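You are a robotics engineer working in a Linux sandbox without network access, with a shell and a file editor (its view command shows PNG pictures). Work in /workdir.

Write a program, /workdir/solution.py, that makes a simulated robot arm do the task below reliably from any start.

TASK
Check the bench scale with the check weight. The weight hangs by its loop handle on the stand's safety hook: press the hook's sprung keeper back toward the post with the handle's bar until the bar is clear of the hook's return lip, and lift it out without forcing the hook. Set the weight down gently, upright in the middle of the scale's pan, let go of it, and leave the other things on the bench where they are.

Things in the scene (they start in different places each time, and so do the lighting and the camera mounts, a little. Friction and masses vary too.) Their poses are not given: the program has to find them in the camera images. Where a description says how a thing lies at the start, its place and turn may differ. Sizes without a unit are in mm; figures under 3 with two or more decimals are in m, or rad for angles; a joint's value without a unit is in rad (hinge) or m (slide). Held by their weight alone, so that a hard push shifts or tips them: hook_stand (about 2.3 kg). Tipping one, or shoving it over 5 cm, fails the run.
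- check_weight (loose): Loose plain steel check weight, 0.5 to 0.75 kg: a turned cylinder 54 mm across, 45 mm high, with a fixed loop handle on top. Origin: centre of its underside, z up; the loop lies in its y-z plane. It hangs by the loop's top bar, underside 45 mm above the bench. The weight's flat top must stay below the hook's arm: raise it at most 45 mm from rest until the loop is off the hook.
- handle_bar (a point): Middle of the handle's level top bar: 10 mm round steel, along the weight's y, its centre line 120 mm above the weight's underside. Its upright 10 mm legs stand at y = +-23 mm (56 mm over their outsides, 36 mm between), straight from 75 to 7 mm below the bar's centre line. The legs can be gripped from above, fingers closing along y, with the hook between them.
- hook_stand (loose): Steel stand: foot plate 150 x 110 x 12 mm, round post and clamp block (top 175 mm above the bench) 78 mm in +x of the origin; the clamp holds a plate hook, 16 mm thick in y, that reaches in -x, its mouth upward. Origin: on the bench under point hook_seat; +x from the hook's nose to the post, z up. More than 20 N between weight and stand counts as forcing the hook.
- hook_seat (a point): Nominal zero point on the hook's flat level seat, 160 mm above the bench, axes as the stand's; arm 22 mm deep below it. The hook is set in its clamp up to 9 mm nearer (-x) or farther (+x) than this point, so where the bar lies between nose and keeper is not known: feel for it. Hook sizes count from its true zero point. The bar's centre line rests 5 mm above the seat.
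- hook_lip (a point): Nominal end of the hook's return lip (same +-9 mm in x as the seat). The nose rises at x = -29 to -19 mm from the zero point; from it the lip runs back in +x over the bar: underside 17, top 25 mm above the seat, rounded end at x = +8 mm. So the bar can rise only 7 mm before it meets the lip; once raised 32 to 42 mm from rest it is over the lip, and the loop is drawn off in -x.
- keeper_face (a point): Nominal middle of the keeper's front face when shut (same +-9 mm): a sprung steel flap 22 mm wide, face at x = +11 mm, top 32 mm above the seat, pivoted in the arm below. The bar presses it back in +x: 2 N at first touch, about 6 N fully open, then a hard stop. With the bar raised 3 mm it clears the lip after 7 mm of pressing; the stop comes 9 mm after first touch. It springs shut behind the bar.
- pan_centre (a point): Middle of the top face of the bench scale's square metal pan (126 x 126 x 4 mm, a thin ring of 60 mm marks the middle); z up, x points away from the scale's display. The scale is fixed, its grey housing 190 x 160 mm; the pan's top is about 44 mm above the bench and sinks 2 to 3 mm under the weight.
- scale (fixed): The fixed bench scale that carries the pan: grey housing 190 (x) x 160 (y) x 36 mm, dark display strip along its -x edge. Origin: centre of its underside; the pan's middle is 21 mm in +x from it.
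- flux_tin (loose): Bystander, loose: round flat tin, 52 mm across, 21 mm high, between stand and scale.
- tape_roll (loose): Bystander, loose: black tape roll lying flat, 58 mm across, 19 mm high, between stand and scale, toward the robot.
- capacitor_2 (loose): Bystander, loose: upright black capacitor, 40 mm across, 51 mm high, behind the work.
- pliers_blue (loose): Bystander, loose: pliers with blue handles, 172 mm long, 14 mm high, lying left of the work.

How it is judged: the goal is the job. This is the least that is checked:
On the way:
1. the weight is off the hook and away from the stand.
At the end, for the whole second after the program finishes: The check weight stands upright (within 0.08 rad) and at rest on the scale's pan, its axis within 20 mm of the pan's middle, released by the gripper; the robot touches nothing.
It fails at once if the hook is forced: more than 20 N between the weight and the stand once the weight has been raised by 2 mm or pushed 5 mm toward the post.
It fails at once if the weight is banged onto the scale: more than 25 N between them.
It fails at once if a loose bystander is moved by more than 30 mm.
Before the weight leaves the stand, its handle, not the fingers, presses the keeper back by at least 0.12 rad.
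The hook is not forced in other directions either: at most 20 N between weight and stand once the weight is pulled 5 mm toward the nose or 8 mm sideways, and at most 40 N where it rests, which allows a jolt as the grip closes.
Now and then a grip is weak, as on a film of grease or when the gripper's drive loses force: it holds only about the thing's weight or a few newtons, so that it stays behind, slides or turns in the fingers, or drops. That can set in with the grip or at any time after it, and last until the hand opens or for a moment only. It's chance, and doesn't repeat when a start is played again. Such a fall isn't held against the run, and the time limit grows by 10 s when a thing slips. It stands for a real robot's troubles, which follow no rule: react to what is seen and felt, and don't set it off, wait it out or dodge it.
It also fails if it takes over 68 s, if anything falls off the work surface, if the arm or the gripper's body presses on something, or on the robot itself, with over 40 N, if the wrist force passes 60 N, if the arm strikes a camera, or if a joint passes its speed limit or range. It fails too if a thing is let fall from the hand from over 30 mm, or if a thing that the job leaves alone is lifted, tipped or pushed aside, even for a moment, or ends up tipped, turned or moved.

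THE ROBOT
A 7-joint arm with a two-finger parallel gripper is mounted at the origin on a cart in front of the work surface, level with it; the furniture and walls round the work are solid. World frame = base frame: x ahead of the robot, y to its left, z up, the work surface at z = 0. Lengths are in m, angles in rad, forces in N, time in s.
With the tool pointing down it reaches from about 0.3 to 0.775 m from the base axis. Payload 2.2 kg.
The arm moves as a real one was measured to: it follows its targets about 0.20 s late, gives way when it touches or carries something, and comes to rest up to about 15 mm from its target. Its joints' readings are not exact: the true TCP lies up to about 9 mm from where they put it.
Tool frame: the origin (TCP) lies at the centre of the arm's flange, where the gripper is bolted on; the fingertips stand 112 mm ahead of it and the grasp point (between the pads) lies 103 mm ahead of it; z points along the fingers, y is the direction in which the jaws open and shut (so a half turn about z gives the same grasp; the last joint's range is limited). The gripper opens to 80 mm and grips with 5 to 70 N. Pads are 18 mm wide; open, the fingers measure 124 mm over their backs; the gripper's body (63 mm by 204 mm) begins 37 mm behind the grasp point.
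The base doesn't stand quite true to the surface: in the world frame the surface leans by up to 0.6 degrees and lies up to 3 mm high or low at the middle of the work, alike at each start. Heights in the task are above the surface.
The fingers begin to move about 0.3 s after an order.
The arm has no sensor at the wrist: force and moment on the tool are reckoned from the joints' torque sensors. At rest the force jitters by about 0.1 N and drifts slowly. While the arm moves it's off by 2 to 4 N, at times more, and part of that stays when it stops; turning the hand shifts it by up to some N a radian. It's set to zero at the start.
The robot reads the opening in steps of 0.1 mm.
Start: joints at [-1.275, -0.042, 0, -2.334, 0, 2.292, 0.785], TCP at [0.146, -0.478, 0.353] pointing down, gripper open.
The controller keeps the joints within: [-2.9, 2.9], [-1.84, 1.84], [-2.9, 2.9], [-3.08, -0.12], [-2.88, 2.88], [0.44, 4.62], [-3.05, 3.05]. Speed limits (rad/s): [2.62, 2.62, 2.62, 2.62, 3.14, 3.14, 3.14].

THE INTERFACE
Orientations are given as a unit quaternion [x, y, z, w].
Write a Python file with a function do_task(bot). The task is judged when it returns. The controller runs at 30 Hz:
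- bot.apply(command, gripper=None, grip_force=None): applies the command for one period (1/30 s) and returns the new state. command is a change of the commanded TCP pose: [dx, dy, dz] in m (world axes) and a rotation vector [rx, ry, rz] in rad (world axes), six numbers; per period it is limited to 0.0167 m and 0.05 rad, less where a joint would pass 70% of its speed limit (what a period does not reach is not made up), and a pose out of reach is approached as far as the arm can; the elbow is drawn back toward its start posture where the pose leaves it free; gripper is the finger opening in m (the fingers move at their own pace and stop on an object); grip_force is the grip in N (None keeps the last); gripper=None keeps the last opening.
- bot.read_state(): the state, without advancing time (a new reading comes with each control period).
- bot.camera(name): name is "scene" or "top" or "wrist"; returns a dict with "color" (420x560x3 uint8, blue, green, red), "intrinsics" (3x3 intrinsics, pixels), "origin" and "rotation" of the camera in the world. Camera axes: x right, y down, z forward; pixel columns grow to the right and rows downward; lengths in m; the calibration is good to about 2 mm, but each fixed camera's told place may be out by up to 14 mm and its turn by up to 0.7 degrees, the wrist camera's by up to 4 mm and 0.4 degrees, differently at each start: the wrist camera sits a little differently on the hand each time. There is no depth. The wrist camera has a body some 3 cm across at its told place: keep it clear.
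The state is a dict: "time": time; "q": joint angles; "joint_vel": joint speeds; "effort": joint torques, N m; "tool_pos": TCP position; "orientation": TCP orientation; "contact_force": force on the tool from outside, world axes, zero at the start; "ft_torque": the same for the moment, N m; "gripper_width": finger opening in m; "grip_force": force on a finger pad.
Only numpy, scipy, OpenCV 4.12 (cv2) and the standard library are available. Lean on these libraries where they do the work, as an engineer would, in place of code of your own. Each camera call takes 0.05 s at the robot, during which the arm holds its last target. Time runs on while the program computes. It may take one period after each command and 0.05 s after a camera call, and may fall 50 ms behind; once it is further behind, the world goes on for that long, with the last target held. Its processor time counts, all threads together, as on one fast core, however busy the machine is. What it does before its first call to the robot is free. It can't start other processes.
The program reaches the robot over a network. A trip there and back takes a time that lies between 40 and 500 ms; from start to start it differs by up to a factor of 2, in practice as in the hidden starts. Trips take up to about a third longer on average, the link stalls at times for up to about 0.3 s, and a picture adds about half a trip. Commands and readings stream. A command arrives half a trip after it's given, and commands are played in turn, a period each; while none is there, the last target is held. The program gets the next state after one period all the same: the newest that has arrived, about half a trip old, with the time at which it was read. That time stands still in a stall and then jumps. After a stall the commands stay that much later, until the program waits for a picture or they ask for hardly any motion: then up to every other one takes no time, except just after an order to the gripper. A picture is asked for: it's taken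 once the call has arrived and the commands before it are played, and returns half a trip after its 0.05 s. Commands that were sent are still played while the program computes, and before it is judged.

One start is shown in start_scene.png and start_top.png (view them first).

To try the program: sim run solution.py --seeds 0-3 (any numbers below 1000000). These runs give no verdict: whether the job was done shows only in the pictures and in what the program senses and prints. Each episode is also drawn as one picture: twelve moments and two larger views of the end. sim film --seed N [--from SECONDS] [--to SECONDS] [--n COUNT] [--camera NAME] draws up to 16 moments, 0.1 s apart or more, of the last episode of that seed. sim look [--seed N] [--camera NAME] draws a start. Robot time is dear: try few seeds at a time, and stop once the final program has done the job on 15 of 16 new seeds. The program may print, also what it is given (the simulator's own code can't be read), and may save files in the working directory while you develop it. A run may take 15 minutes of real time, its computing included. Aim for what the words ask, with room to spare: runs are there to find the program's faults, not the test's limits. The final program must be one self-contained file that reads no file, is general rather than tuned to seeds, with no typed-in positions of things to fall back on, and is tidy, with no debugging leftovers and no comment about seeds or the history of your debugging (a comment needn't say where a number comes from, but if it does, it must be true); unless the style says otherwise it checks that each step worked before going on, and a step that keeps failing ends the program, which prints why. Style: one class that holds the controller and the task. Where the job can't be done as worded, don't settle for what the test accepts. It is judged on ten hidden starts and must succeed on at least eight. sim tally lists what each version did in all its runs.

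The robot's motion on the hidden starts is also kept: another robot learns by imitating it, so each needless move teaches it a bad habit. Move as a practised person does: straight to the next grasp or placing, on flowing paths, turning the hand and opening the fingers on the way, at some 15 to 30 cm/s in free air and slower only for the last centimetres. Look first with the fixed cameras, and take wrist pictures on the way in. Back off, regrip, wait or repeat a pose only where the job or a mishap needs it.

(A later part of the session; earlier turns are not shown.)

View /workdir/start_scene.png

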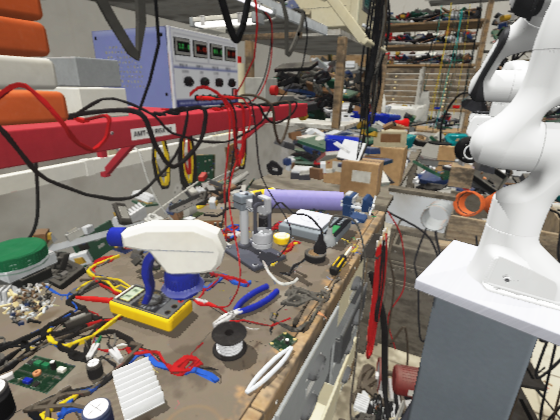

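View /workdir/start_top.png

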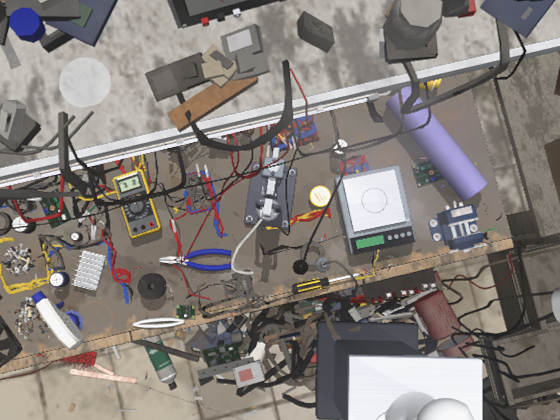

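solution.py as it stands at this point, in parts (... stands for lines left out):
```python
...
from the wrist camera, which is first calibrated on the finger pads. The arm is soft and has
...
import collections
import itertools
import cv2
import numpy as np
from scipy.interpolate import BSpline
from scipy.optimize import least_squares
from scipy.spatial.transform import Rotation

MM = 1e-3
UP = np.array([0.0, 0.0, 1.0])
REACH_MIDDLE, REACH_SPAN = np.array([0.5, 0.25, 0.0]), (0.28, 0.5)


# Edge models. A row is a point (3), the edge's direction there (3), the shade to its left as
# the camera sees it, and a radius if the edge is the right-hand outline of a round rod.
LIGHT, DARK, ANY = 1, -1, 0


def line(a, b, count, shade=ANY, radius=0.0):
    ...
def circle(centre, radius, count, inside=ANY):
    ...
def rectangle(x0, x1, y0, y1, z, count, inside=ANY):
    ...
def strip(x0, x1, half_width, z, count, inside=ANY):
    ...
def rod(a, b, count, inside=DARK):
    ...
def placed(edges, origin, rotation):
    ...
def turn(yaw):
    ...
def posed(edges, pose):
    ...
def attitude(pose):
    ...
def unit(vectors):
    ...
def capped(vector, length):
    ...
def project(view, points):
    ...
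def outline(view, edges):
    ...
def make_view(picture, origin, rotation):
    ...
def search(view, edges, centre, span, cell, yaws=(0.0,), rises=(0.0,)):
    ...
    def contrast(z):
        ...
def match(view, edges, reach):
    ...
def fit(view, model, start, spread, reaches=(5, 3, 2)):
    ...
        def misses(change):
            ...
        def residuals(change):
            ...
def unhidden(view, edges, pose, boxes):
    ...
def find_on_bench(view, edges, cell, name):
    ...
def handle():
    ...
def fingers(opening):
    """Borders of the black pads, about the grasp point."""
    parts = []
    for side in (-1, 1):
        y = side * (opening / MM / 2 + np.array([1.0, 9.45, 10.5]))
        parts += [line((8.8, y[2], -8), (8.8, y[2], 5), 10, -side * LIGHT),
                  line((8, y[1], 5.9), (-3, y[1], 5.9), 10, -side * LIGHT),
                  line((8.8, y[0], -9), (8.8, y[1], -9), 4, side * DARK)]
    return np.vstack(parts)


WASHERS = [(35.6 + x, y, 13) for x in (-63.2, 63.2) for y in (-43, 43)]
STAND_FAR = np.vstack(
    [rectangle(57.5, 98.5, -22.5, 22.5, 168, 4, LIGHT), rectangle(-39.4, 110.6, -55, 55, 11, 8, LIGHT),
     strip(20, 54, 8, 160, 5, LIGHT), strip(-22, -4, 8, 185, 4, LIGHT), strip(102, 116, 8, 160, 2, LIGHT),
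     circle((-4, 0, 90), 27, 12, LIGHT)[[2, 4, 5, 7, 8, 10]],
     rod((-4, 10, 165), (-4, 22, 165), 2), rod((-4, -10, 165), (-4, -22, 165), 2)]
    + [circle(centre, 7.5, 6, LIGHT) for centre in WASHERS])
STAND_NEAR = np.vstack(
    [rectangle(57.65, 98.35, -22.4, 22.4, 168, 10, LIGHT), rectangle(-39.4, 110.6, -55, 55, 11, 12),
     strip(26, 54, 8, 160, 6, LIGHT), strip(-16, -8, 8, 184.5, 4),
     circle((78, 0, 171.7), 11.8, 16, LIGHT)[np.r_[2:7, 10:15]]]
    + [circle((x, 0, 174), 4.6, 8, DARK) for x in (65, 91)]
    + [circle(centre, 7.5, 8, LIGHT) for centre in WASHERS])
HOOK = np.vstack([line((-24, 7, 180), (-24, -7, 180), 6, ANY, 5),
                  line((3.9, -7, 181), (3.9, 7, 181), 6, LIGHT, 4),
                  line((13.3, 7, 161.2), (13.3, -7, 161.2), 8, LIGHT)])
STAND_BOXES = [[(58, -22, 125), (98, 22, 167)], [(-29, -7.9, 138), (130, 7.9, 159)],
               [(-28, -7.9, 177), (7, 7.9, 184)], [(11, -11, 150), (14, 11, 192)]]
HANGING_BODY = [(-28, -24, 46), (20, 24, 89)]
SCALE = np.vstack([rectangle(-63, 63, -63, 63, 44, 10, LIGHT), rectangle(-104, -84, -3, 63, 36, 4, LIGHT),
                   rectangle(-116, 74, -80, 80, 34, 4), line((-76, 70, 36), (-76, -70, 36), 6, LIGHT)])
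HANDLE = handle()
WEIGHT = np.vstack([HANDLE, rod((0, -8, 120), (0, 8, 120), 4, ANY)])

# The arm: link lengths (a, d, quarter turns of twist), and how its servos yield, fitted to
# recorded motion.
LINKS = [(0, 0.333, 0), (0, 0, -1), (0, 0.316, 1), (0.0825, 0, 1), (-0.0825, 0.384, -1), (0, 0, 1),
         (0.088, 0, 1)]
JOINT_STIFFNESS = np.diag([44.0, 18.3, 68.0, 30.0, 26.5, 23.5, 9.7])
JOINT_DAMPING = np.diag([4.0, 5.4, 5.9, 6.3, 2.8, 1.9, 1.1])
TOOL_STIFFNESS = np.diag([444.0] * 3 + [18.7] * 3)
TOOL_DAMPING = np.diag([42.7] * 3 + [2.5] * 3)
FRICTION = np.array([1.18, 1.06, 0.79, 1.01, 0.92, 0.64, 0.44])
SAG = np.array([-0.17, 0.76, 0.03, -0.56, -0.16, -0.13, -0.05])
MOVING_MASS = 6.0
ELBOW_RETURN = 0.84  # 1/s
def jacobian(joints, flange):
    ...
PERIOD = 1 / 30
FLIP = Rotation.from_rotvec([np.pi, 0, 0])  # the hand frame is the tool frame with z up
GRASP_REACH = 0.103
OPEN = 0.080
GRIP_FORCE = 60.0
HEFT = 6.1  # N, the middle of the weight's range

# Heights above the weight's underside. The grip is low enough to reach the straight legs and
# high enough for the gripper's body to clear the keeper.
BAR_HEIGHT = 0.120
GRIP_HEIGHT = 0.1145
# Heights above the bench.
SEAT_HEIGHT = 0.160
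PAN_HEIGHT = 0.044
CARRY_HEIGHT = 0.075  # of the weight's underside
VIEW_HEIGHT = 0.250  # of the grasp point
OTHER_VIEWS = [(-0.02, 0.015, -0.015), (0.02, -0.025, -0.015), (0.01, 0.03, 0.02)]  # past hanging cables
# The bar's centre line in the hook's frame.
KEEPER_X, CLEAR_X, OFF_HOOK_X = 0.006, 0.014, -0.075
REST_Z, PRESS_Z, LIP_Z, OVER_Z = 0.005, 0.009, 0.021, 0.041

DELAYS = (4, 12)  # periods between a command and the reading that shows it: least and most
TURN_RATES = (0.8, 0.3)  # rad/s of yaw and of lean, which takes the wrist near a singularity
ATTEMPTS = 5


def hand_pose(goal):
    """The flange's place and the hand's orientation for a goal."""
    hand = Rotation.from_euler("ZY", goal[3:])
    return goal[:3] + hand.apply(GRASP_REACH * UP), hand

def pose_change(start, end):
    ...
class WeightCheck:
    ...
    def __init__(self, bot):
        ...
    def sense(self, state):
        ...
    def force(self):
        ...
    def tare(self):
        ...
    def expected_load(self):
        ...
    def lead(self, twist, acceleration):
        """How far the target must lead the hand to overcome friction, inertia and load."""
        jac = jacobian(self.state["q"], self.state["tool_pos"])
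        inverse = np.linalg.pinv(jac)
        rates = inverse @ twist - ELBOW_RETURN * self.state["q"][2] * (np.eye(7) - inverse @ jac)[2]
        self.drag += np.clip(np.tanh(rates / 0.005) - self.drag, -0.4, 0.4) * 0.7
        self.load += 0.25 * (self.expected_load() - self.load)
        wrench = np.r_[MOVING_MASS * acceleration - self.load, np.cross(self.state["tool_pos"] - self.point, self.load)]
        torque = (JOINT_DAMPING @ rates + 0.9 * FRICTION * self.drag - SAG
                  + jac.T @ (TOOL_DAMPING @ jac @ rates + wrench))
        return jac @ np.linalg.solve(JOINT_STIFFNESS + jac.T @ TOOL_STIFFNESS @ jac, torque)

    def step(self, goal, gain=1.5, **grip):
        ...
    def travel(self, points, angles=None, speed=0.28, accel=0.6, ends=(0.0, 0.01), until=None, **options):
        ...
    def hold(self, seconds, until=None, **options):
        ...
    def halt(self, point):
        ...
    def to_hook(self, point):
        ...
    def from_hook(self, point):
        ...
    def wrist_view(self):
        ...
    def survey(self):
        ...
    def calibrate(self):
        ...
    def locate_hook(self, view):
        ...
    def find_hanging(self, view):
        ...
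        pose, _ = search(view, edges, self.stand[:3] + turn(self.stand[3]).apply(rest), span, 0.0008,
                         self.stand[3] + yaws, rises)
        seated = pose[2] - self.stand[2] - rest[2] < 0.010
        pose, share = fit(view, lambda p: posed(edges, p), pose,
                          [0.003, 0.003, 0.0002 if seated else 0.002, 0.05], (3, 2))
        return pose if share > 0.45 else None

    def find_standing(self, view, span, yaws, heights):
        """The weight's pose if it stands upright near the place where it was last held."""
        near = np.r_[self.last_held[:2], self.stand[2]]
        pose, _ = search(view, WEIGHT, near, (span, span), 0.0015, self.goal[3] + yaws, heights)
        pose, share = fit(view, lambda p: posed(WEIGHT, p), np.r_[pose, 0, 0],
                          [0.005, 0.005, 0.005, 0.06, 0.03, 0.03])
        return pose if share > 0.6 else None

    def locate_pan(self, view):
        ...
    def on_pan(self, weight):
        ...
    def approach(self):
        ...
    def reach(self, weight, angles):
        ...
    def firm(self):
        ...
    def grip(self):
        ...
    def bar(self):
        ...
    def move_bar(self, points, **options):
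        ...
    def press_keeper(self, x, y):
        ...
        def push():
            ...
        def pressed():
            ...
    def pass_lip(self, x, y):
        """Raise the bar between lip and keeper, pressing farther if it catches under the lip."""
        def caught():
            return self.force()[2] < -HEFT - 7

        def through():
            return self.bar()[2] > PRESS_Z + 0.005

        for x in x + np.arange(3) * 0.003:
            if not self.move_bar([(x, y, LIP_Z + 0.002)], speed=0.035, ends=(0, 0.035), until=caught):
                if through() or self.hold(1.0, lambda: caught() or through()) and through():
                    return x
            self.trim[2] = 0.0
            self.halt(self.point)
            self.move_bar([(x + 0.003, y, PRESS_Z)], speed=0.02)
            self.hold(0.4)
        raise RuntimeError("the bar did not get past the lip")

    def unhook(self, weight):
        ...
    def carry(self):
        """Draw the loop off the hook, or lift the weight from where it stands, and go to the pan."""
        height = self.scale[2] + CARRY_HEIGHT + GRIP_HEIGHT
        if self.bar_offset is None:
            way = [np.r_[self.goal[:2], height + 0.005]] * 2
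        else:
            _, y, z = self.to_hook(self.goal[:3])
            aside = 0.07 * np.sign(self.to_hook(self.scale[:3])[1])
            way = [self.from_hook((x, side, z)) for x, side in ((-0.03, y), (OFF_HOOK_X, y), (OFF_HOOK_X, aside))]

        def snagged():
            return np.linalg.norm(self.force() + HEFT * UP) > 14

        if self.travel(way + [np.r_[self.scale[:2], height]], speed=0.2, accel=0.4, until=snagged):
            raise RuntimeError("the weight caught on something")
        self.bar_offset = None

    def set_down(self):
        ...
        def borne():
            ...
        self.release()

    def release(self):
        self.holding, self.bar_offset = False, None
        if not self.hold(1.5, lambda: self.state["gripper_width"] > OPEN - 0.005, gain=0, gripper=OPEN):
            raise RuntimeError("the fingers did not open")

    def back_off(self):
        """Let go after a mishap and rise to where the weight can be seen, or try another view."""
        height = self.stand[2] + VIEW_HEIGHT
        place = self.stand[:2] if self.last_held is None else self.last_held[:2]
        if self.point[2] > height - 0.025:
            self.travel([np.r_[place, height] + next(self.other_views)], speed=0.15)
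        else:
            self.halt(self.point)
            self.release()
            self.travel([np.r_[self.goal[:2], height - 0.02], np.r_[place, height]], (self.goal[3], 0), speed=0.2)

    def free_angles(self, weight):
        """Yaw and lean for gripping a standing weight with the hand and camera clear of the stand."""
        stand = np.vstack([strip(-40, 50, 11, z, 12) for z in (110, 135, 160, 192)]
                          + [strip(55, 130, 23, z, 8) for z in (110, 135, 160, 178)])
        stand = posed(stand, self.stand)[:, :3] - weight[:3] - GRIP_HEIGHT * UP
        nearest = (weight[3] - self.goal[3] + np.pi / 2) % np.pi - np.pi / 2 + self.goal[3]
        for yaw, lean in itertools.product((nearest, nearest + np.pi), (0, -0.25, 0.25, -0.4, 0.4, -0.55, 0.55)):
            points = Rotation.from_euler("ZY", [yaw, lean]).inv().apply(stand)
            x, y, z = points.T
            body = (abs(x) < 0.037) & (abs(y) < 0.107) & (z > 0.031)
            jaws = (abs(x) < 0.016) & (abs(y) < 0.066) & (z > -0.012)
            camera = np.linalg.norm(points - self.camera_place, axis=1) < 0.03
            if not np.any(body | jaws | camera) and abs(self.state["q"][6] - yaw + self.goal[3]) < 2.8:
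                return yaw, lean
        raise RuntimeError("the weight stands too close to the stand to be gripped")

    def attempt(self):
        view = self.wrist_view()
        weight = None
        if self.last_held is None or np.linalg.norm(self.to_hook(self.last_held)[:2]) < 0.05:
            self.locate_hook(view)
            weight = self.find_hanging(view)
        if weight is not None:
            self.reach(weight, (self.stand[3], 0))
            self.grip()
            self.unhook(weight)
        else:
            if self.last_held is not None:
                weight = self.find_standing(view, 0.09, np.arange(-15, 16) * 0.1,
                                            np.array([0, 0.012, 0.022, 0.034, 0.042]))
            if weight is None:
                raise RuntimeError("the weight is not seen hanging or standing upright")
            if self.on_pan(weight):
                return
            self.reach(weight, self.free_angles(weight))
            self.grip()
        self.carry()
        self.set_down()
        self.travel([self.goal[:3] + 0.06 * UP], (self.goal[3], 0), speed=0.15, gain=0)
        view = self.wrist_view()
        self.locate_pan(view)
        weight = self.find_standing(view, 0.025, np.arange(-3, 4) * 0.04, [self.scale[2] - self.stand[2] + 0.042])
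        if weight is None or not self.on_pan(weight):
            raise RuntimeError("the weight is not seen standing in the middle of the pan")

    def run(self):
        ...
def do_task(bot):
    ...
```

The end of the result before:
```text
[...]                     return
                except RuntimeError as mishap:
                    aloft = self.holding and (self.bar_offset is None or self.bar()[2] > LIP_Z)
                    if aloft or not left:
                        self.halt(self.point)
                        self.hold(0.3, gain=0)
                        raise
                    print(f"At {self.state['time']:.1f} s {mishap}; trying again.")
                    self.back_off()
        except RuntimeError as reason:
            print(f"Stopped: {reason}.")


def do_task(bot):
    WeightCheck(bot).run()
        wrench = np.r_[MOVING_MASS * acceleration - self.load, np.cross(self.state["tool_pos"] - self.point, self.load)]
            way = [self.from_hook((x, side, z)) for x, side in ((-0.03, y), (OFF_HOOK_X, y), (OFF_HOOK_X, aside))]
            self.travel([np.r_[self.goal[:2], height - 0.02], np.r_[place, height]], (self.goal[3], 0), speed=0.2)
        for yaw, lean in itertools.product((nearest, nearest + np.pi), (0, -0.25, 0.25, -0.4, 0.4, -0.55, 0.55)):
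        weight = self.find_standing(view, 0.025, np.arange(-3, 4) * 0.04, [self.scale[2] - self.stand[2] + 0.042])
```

```bash
cd /workdir; python3 - <<'E'
s=open('solution.py').read()
def rep(a,b):
    global s
    assert a in s,a
    s=s.replace(a,b)
rep("REACH_MIDDLE, REACH_SPAN = np.array([0.5, 0.25, 0.0]), (0.28, 0.5)\n\n","# The window in which things are sought: the bench as far as the arm reaches.\nREACH_MIDDLE, REACH_SPAN = np.array([0.5, 0.25, 0.0]), (0.28, 0.5)\n")
rep("""# The arm: link lengths (a, d, quarter turns of twist), and how its servos yield, fitted to
# recorded motion.
""","# The arm's links: a, d, and quarter turns of twist.\n")
rep("JOINT_STIFFNESS = ","# How its servos yield, approximated from recorded motion.\nJOINT_STIFFNESS = ")
rep("OTHER_VIEWS = [(-0.02, 0.015, -0.015), (0.02, -0.025, -0.015), (0.01, 0.03, 0.02)]  # past hanging cables\n","")
rep("ATTEMPTS = 5\n","LEANS = (0, -0.25, 0.25, -0.4, 0.4, -0.55, 0.55)\n# Shifts of the hand for looking past a hanging cable.\nOTHER_VIEWS = [(-0.02, 0.015, -0.015), (0.02, -0.025, -0.015), (0.01, 0.03, 0.02)]\nATTEMPTS = 5\n")
rep("nearest + np.pi), (0, -0.25, 0.25, -0.4, 0.4, -0.55, 0.55))","nearest + np.pi), LEANS)")
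rep("""        wrench = np.r_[MOVING_MASS * acceleration - self.load, np.cross(self.state["tool_pos"] - self.point, self.load)]
""","""        moment = np.cross(self.point - self.state["tool_pos"], self.load)
        wrench = np.r_[MOVING_MASS * acceleration - self.load, -moment]
""")
rep("""[self.from_hook((x, side, z)) for x, side in ((-0.03, y), (OFF_HOOK_X, y), (OFF_HOOK_X, aside))]""","""list(self.from_hook([(-0.03, y, z), (OFF_HOOK_X, y, z), (OFF_HOOK_X, aside, z)]))""")
rep("""            self.travel([np.r_[self.goal[:2], height - 0.02], np.r_[place, height]], (self.goal[3], 0), speed=0.2)
""","""            way = [np.r_[self.goal[:2], height - 0.02], np.r_[place, height]]
            self.travel(way, (self.goal[3], 0), speed=0.2)
""")
rep("""        self.travel([self.goal[:3] + 0.06 * UP], (self.goal[3], 0), speed=0.15, gain=0)
        view = self.wrist_view()
        self.locate_pan(view)
        weight = self.find_standing(view, 0.025, np.arange(-3, 4) * 0.04, [self.scale[2] - self.stand[2] + 0.042])
        if weight is None or not self.on_pan(weight):
            raise RuntimeError("the weight is not seen standing in the middle of the pan")
""","""        self.withdraw()
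""")
rep("    def back_off(self):","""    def withdraw(self):
        \"\"\"Rise clear of the handle and see that the weight stands where it should.\"\"\"
        self.travel([self.goal[:3] + 0.06 * UP], (self.goal[3], 0), speed=0.15, gain=0)
        view = self.wrist_view()
        self.locate_pan(view)
        height = self.scale[2] - self.stand[2] + SUNK_PAN_HEIGHT
        weight = self.find_standing(view, 0.025, np.arange(-3, 4) * 0.04, [height])
        if weight is None or not self.on_pan(weight):
            raise RuntimeError("the weight is not seen standing in the middle of the pan")

    def back_off(self):""")
rep("PAN_HEIGHT = 0.044\n","PAN_HEIGHT, SUNK_PAN_HEIGHT = 0.044, 0.042\n")
rep("0.034, 0.042]","0.034, SUNK_PAN_HEIGHT]")
rep("""        for x in x + np.arange(3) * 0.003:
""","""        for _ in range(3):
""")
rep("""                if through() or self.hold(1.0, lambda: caught() or through()) and through():
                    return x
            self.trim[2] = 0.0
            self.halt(self.point)
            self.move_bar([(x + 0.003, y, PRESS_Z)], speed=0.02)
""","""                if not through():
                    self.hold(1.0, lambda: caught() or through())
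                if through():
                    return x
            x += 0.003
            self.trim[2] = 0.0
            self.halt(self.point)
            self.move_bar([(x, y, PRESS_Z)], speed=0.02)
""")
open('solution.py','w').write(s)
E
sim run solution.py --seeds 1000-1007 | grep -v drawn
```

```text
seed 1000: ran (17.12 s, 0.2 s of it while the program computed)
  peaks (forces smoothed over 0.04 s; joint_speed as a share of its limit): {'wrist_N': 6.51, 'joint_speed': 0.23}
  printed:
    Done: the weight stands in the middle of the pan.
seed 1001: ran (16.22 s, 0.19 s of it while the program computed)
  peaks (forces smoothed over 0.04 s; joint_speed as a share of its limit): {'wrist_N': 6.87, 'joint_speed': 0.24}
  printed:
    Done: the weight stands in the middle of the pan.
seed 1002: ran (18.36 s, 0.21 s of it while the program computed)
  peaks (forces smoothed over 0.04 s; joint_speed as a share of its limit): {'wrist_N': 7.81, 'joint_speed': 0.25}
  printed:
    Done: the weight stands in the middle of the pan.
seed 1003: ran (16.3 s, 0.19 s of it while the program computed)
  peaks (forces smoothed over 0.04 s; joint_speed as a share of its limit): {'wrist_N': 6.96, 'joint_speed': 0.26}
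  printed:
    Done: the weight stands in the middle of the pan.
seed 1004: ran (17.59 s, 0.18 s of it while the program computed)
  peaks (forces smoothed over 0.04 s; joint_speed as a share of its limit): {'wrist_N': 7.92, 'joint_speed': 0.25}
  printed:
    Done: the weight stands in the middle of the pan.
seed 1005: ran (18.54 s, 0.55 s of it while the program computed)
  peaks (forces smoothed over 0.04 s; joint_speed as a share of its limit): {'wrist_N': 8.35, 'joint_speed': 0.25}
  printed:
    At 3.7 s the weight is not seen hanging or standing upright; trying again.
    At 14.9 s the weight is not seen standing in the middle of the pan; trying again.
    At 15.7 s the weight is not seen hanging or standing upright; trying again.
    Done: the weight stands in the middle of the pan.
seed 1006: ran (17.32 s, 0.18 s of it while the program computed)
  peaks (forces smoothed over 0.04 s; joint_speed as a share of its limit): {'wrist_N': 6.52, 'joint_speed': 0.25}
  printed:
    Done: the weight stands in the middle of the pan.
seed 1007: ran (17.71 s, 0.21 s of it while the program computed)
  peaks (forces smoothed over 0.04 s; joint_speed as a share of its limit): {'wrist_N': 7.99, 'joint_speed': 0.26}
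  printed:
    Done: the weight stands in the middle of the pan.
8 run
```

```bash
cd /workdir; ls -t pics | head -9; cp $(ls -t pics/film_*_1005.png | head -1) b.png; sim film --seed 1005 --from 3.7 --to 16.5 --n 12 --camera wrist; cp $(ls -t pics/part* | head -1) a.png
```

View /workdir/a.png

```text
film_34_1007.png
film_34_1006.png
film_34_1005.png
film_34_1004.png
film_34_1003.png
film_34_1002.png
film_34_1001.png
film_34_1000.png
film_26_14.png
picture: /workdir/pics/part_1_1005.png
```

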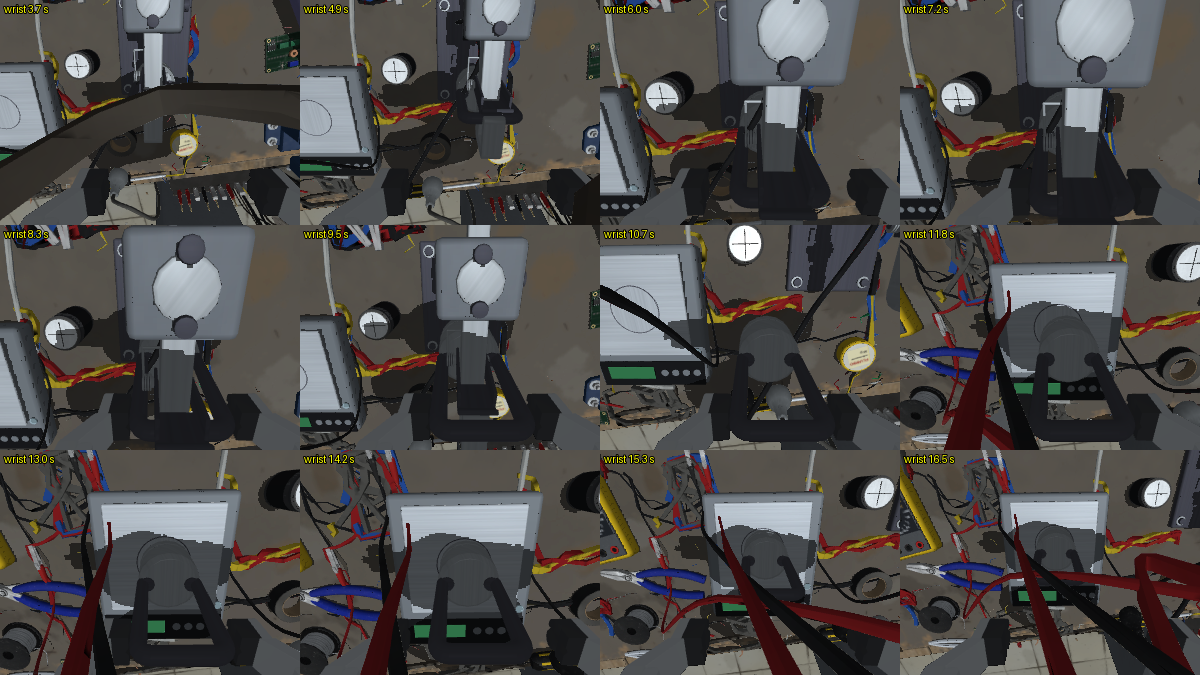

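```bash
cd /workdir; python3 - <<'E'
s=open('solution.py').read()
def rep(a,b):
    global s
    assert a in s,a
    s=s.replace(a,b)
rep("def find_standing(self, view, span, yaws, heights):","def find_standing(self, view, span, yaws, heights, least_share=0.62):")
rep("return pose if share > 0.6 else None","return pose if share > least_share else None")
rep("""        weight = self.find_standing(view, 0.025, np.arange(-3, 4) * 0.04, [height])
""","""        # The set-down was felt, so part of the handle seen in the right place confirms it.
        weight = self.find_standing(view, 0.012, np.arange(-3, 4) * 0.04, [height], least_share=0.35)
""")
open('solution.py','w').write(s)
E
sim run solution.py --seeds 2000-2015 | grep -v -E 'drawn|printed'; python3 -c "
import cv2,glob,numpy as np
I=[cv2.imread(glob.glob(f'pics/film_*_{s}.png')[0])[675:] for s in range(2000,2016)]
I=[cv2.resize((255*(np.hstack([i[60:420,130:530],i[90:330,760:1120].repeat(3,0)[::2].repeat(3,1)[:,::2]])/255)**.75).astype(np.uint8),None,fx=.53,fy=.53,interpolation=cv2.INTER_AREA) for i in I]
cv2.imwrite('a.png',np.vstack([np.hstack(I[i:i+4]) for i in range(0,16,4)]))"
```

View /workdir/a.png

```text
seed 2000: ran (16.79 s, 0.21 s of it while the program computed)
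  peaks (forces smoothed over 0.04 s; joint_speed as a share of its limit): {'wrist_N': 7.41, 'joint_speed': 0.26}
    Done: the weight stands in the middle of the pan.
seed 2001: ran (17.81 s, 0.2 s of it while the program computed)
  peaks (forces smoothed over 0.04 s; joint_speed as a share of its limit): {'wrist_N': 6.44, 'joint_speed': 0.26}
    Done: the weight stands in the middle of the pan.
seed 2002: ran (18.2 s, 0.28 s of it while the program computed)
  peaks (forces smoothed over 0.04 s; joint_speed as a share of its limit): {'wrist_N': 7.57, 'joint_speed': 0.25}
    At 4.4 s the weight is not seen hanging or standing upright; trying again.
    Done: the weight stands in the middle of the pan.
seed 2003: ran (17.67 s, 0.23 s of it while the program computed)
  peaks (forces smoothed over 0.04 s; joint_speed as a share of its limit): {'wrist_N': 6.18, 'joint_speed': 0.26}
    Done: the weight stands in the middle of the pan.
seed 2004: ran (17.88 s, 0.2 s of it while the program computed)
  peaks (forces smoothed over 0.04 s; joint_speed as a share of its limit): {'wrist_N': 7.56, 'joint_speed': 0.27}
    Done: the weight stands in the middle of the pan.
seed 2005: ran (16.71 s, 0.2 s of it while the program computed)
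  peaks (forces smoothed over 0.04 s; joint_speed as a share of its limit): {'wrist_N': 8.13, 'joint_speed': 0.23}
    Done: the weight stands in the middle of the pan.
seed 2006: ran (15.9 s, 0.2 s of it while the program computed)
  peaks (forces smoothed over 0.04 s; joint_speed as a share of its limit): {'wrist_N': 8.05, 'joint_speed': 0.22}
    Done: the weight stands in the middle of the pan.
seed 2007: ran (16.04 s, 0.21 s of it while the program computed)
  peaks (forces smoothed over 0.04 s; joint_speed as a share of its limit): {'wrist_N': 7.04, 'joint_speed': 0.24}
    Done: the weight stands in the middle of the pan.
seed 2008: ran (17.42 s, 0.19 s of it while the program computed)
  peaks (forces smoothed over 0.04 s; joint_speed as a share of its limit): {'wrist_N': 7.13, 'joint_speed': 0.24}
    Done: the weight stands in the middle of the pan.
seed 2009: ran (18.14 s, 0.17 s of it while the program computed)
  peaks (forces smoothed over 0.04 s; joint_speed as a share of its limit): {'wrist_N': 6.07, 'joint_speed': 0.23}
    Done: the weight stands in the middle of the pan.
seed 2010: ran (15.96 s, 0.21 s of it while the program computed)
  peaks (forces smoothed over 0.04 s; joint_speed as a share of its limit): {'wrist_N': 6.08, 'joint_speed': 0.23}
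    Done: the weight stands in the middle of the pan.
seed 2011: ran (17.98 s, 0.2 s of it while the program computed)
  peaks (forces smoothed over 0.04 s; joint_speed as a share of its limit): {'wrist_N': 7.03, 'joint_speed': 0.26}
    Done: the weight stands in the middle of the pan.
seed 2012: ran (17.36 s, 0.17 s of it while the program computed)
  peaks (forces smoothed over 0.04 s; joint_speed as a share of its limit): {'wrist_N': 6.93, 'joint_speed': 0.24}
    Done: the weight stands in the middle of the pan.
seed 2013: ran (18.07 s, 0.18 s of it while the program computed)
  peaks (forces smoothed over 0.04 s; joint_speed as a share of its limit): {'wrist_N': 6.42, 'joint_speed': 0.23}
    Done: the weight stands in the middle of the pan.
seed 2014: ran (16.92 s, 0.19 s of it while the program computed)
  peaks (forces smoothed over 0.04 s; joint_speed as a share of its limit): {'wrist_N': 7.84, 'joint_speed': 0.26}
    Done: the weight stands in the middle of the pan.
seed 2015: ran (24.93 s, 0.91 s of it while the program computed)
  peaks (forces smoothed over 0.04 s; joint_speed as a share of its limit): {'wrist_N': 7.44, 'joint_speed': 0.26}
    At 6.7 s the fingers did not close on the handle's legs; trying again.
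    At 8.8 s the weight is not seen hanging or standing upright; trying again.
    At 9.9 s the weight is not seen hanging or standing upright; trying again.
    Done: the weight stands in the middle of the pan.
16 run
```

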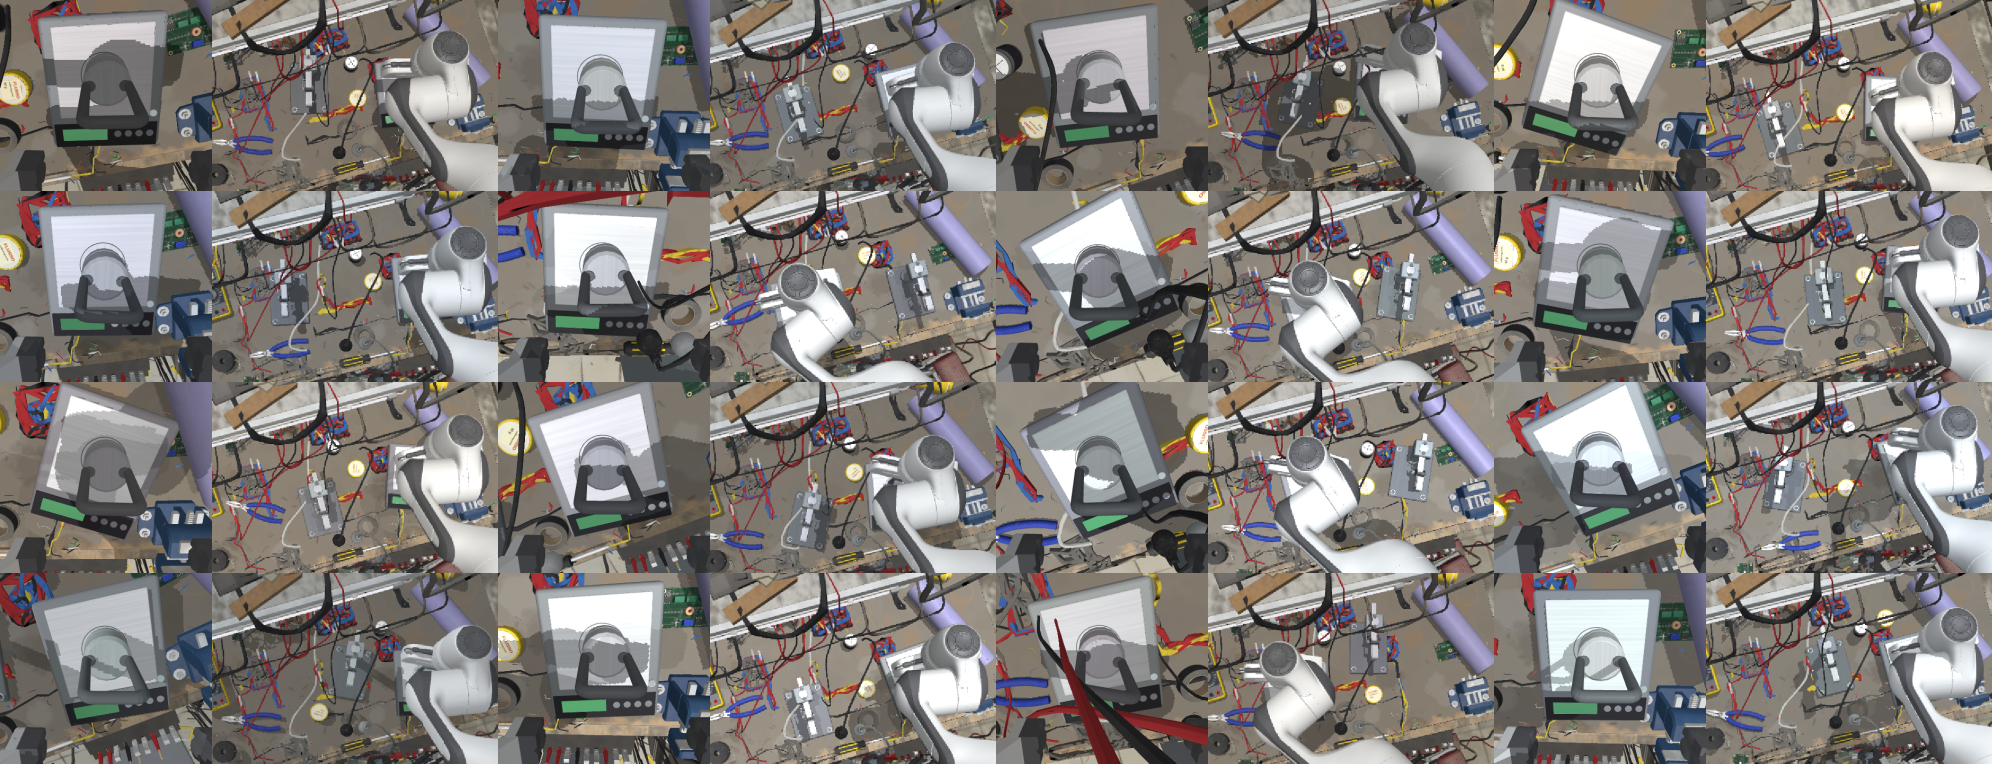

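```bash
cd /workdir; sim film --seed 2015 --from 4.2 --to 12.5 --n 16 --camera wrist; cp $(ls -t pics/part* | head -1) a.png; sim tally
```

View /workdir/a.png

```text
picture: /workdir/pics/part_2_2015.png
versions 1-3: 6 runs
version 4, dev.py: 4 runs, on seeds 2-5; peak wrist force 9 N, highest fall 0 mm, largest shift of a thing to be left alone 0 mm
version 5, inj6.py: 1 runs, on seeds 6; peak wrist force 8 N, highest fall 1 mm, largest shift of a thing to be left alone 0 mm
version 6, inj7.py: 1 runs, on seeds 7; peak wrist force 7 N, highest fall 35 mm, largest shift of a thing to be left alone 4 mm
version 7, inj8.py: 1 runs, on seeds 8; peak wrist force 8 N, highest fall 8 mm, largest shift of a thing to be left alone 0 mm
version 8, dev.py: 8 runs, on seeds 10,12,16,20,24,33,40,43; peak wrist force 8 N, highest fall 0 mm, largest shift of a thing to be left alone 0 mm
version 9, inj9.py: 1 runs, on seeds 9; peak wrist force 7 N, highest fall 47 mm, largest shift of a thing to be left alone 0 mm
version 10, inj11.py: 1 runs, on seeds 11; peak wrist force 7 N, highest fall 8 mm, largest shift of a thing to be left alone 0 mm
version 11, inj13.py: 1 runs, on seeds 13; peak wrist force 8 N, highest fall 18 mm, largest shift of a thing to be left alone 0 mm
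version 12, inj9.py: 1 runs, on seeds 9; peak wrist force 7 N, highest fall 56 mm, largest shift of a thing to be left alone 0 mm
version 13, inj14.py: 1 runs, on seeds 14; peak wrist force 8 N, highest fall 49 mm, largest shift of a thing to be left alone 0 mm
version 14, solution.py: 8 runs, on seeds 1000-1007; peak wrist force 8 N, highest fall 0 mm, largest shift of a thing to be left alone 0 mm
version 15, solution.py as it stands: 16 runs, on seeds 2000-2015; peak wrist force 8 N, highest fall 0 mm, largest shift of a thing to be left alone 0 mm
```

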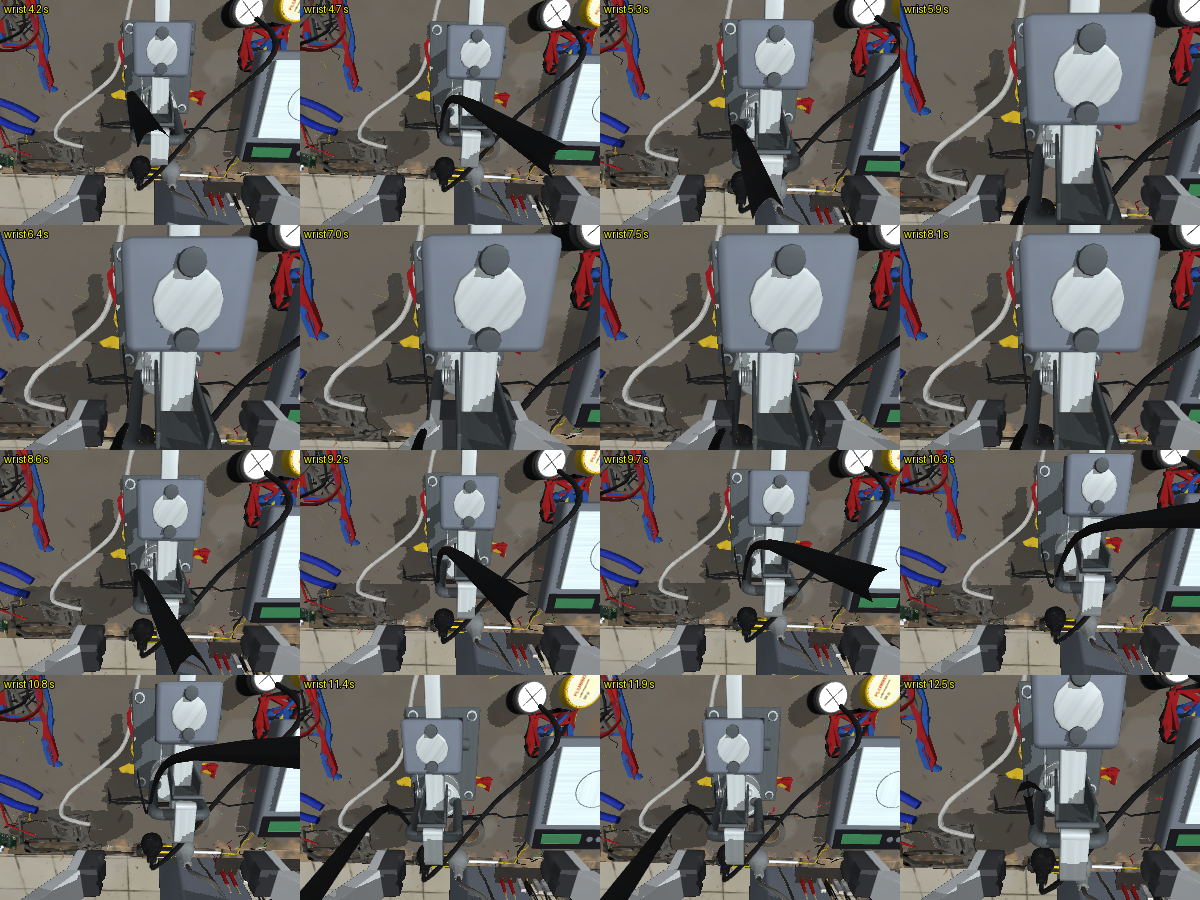

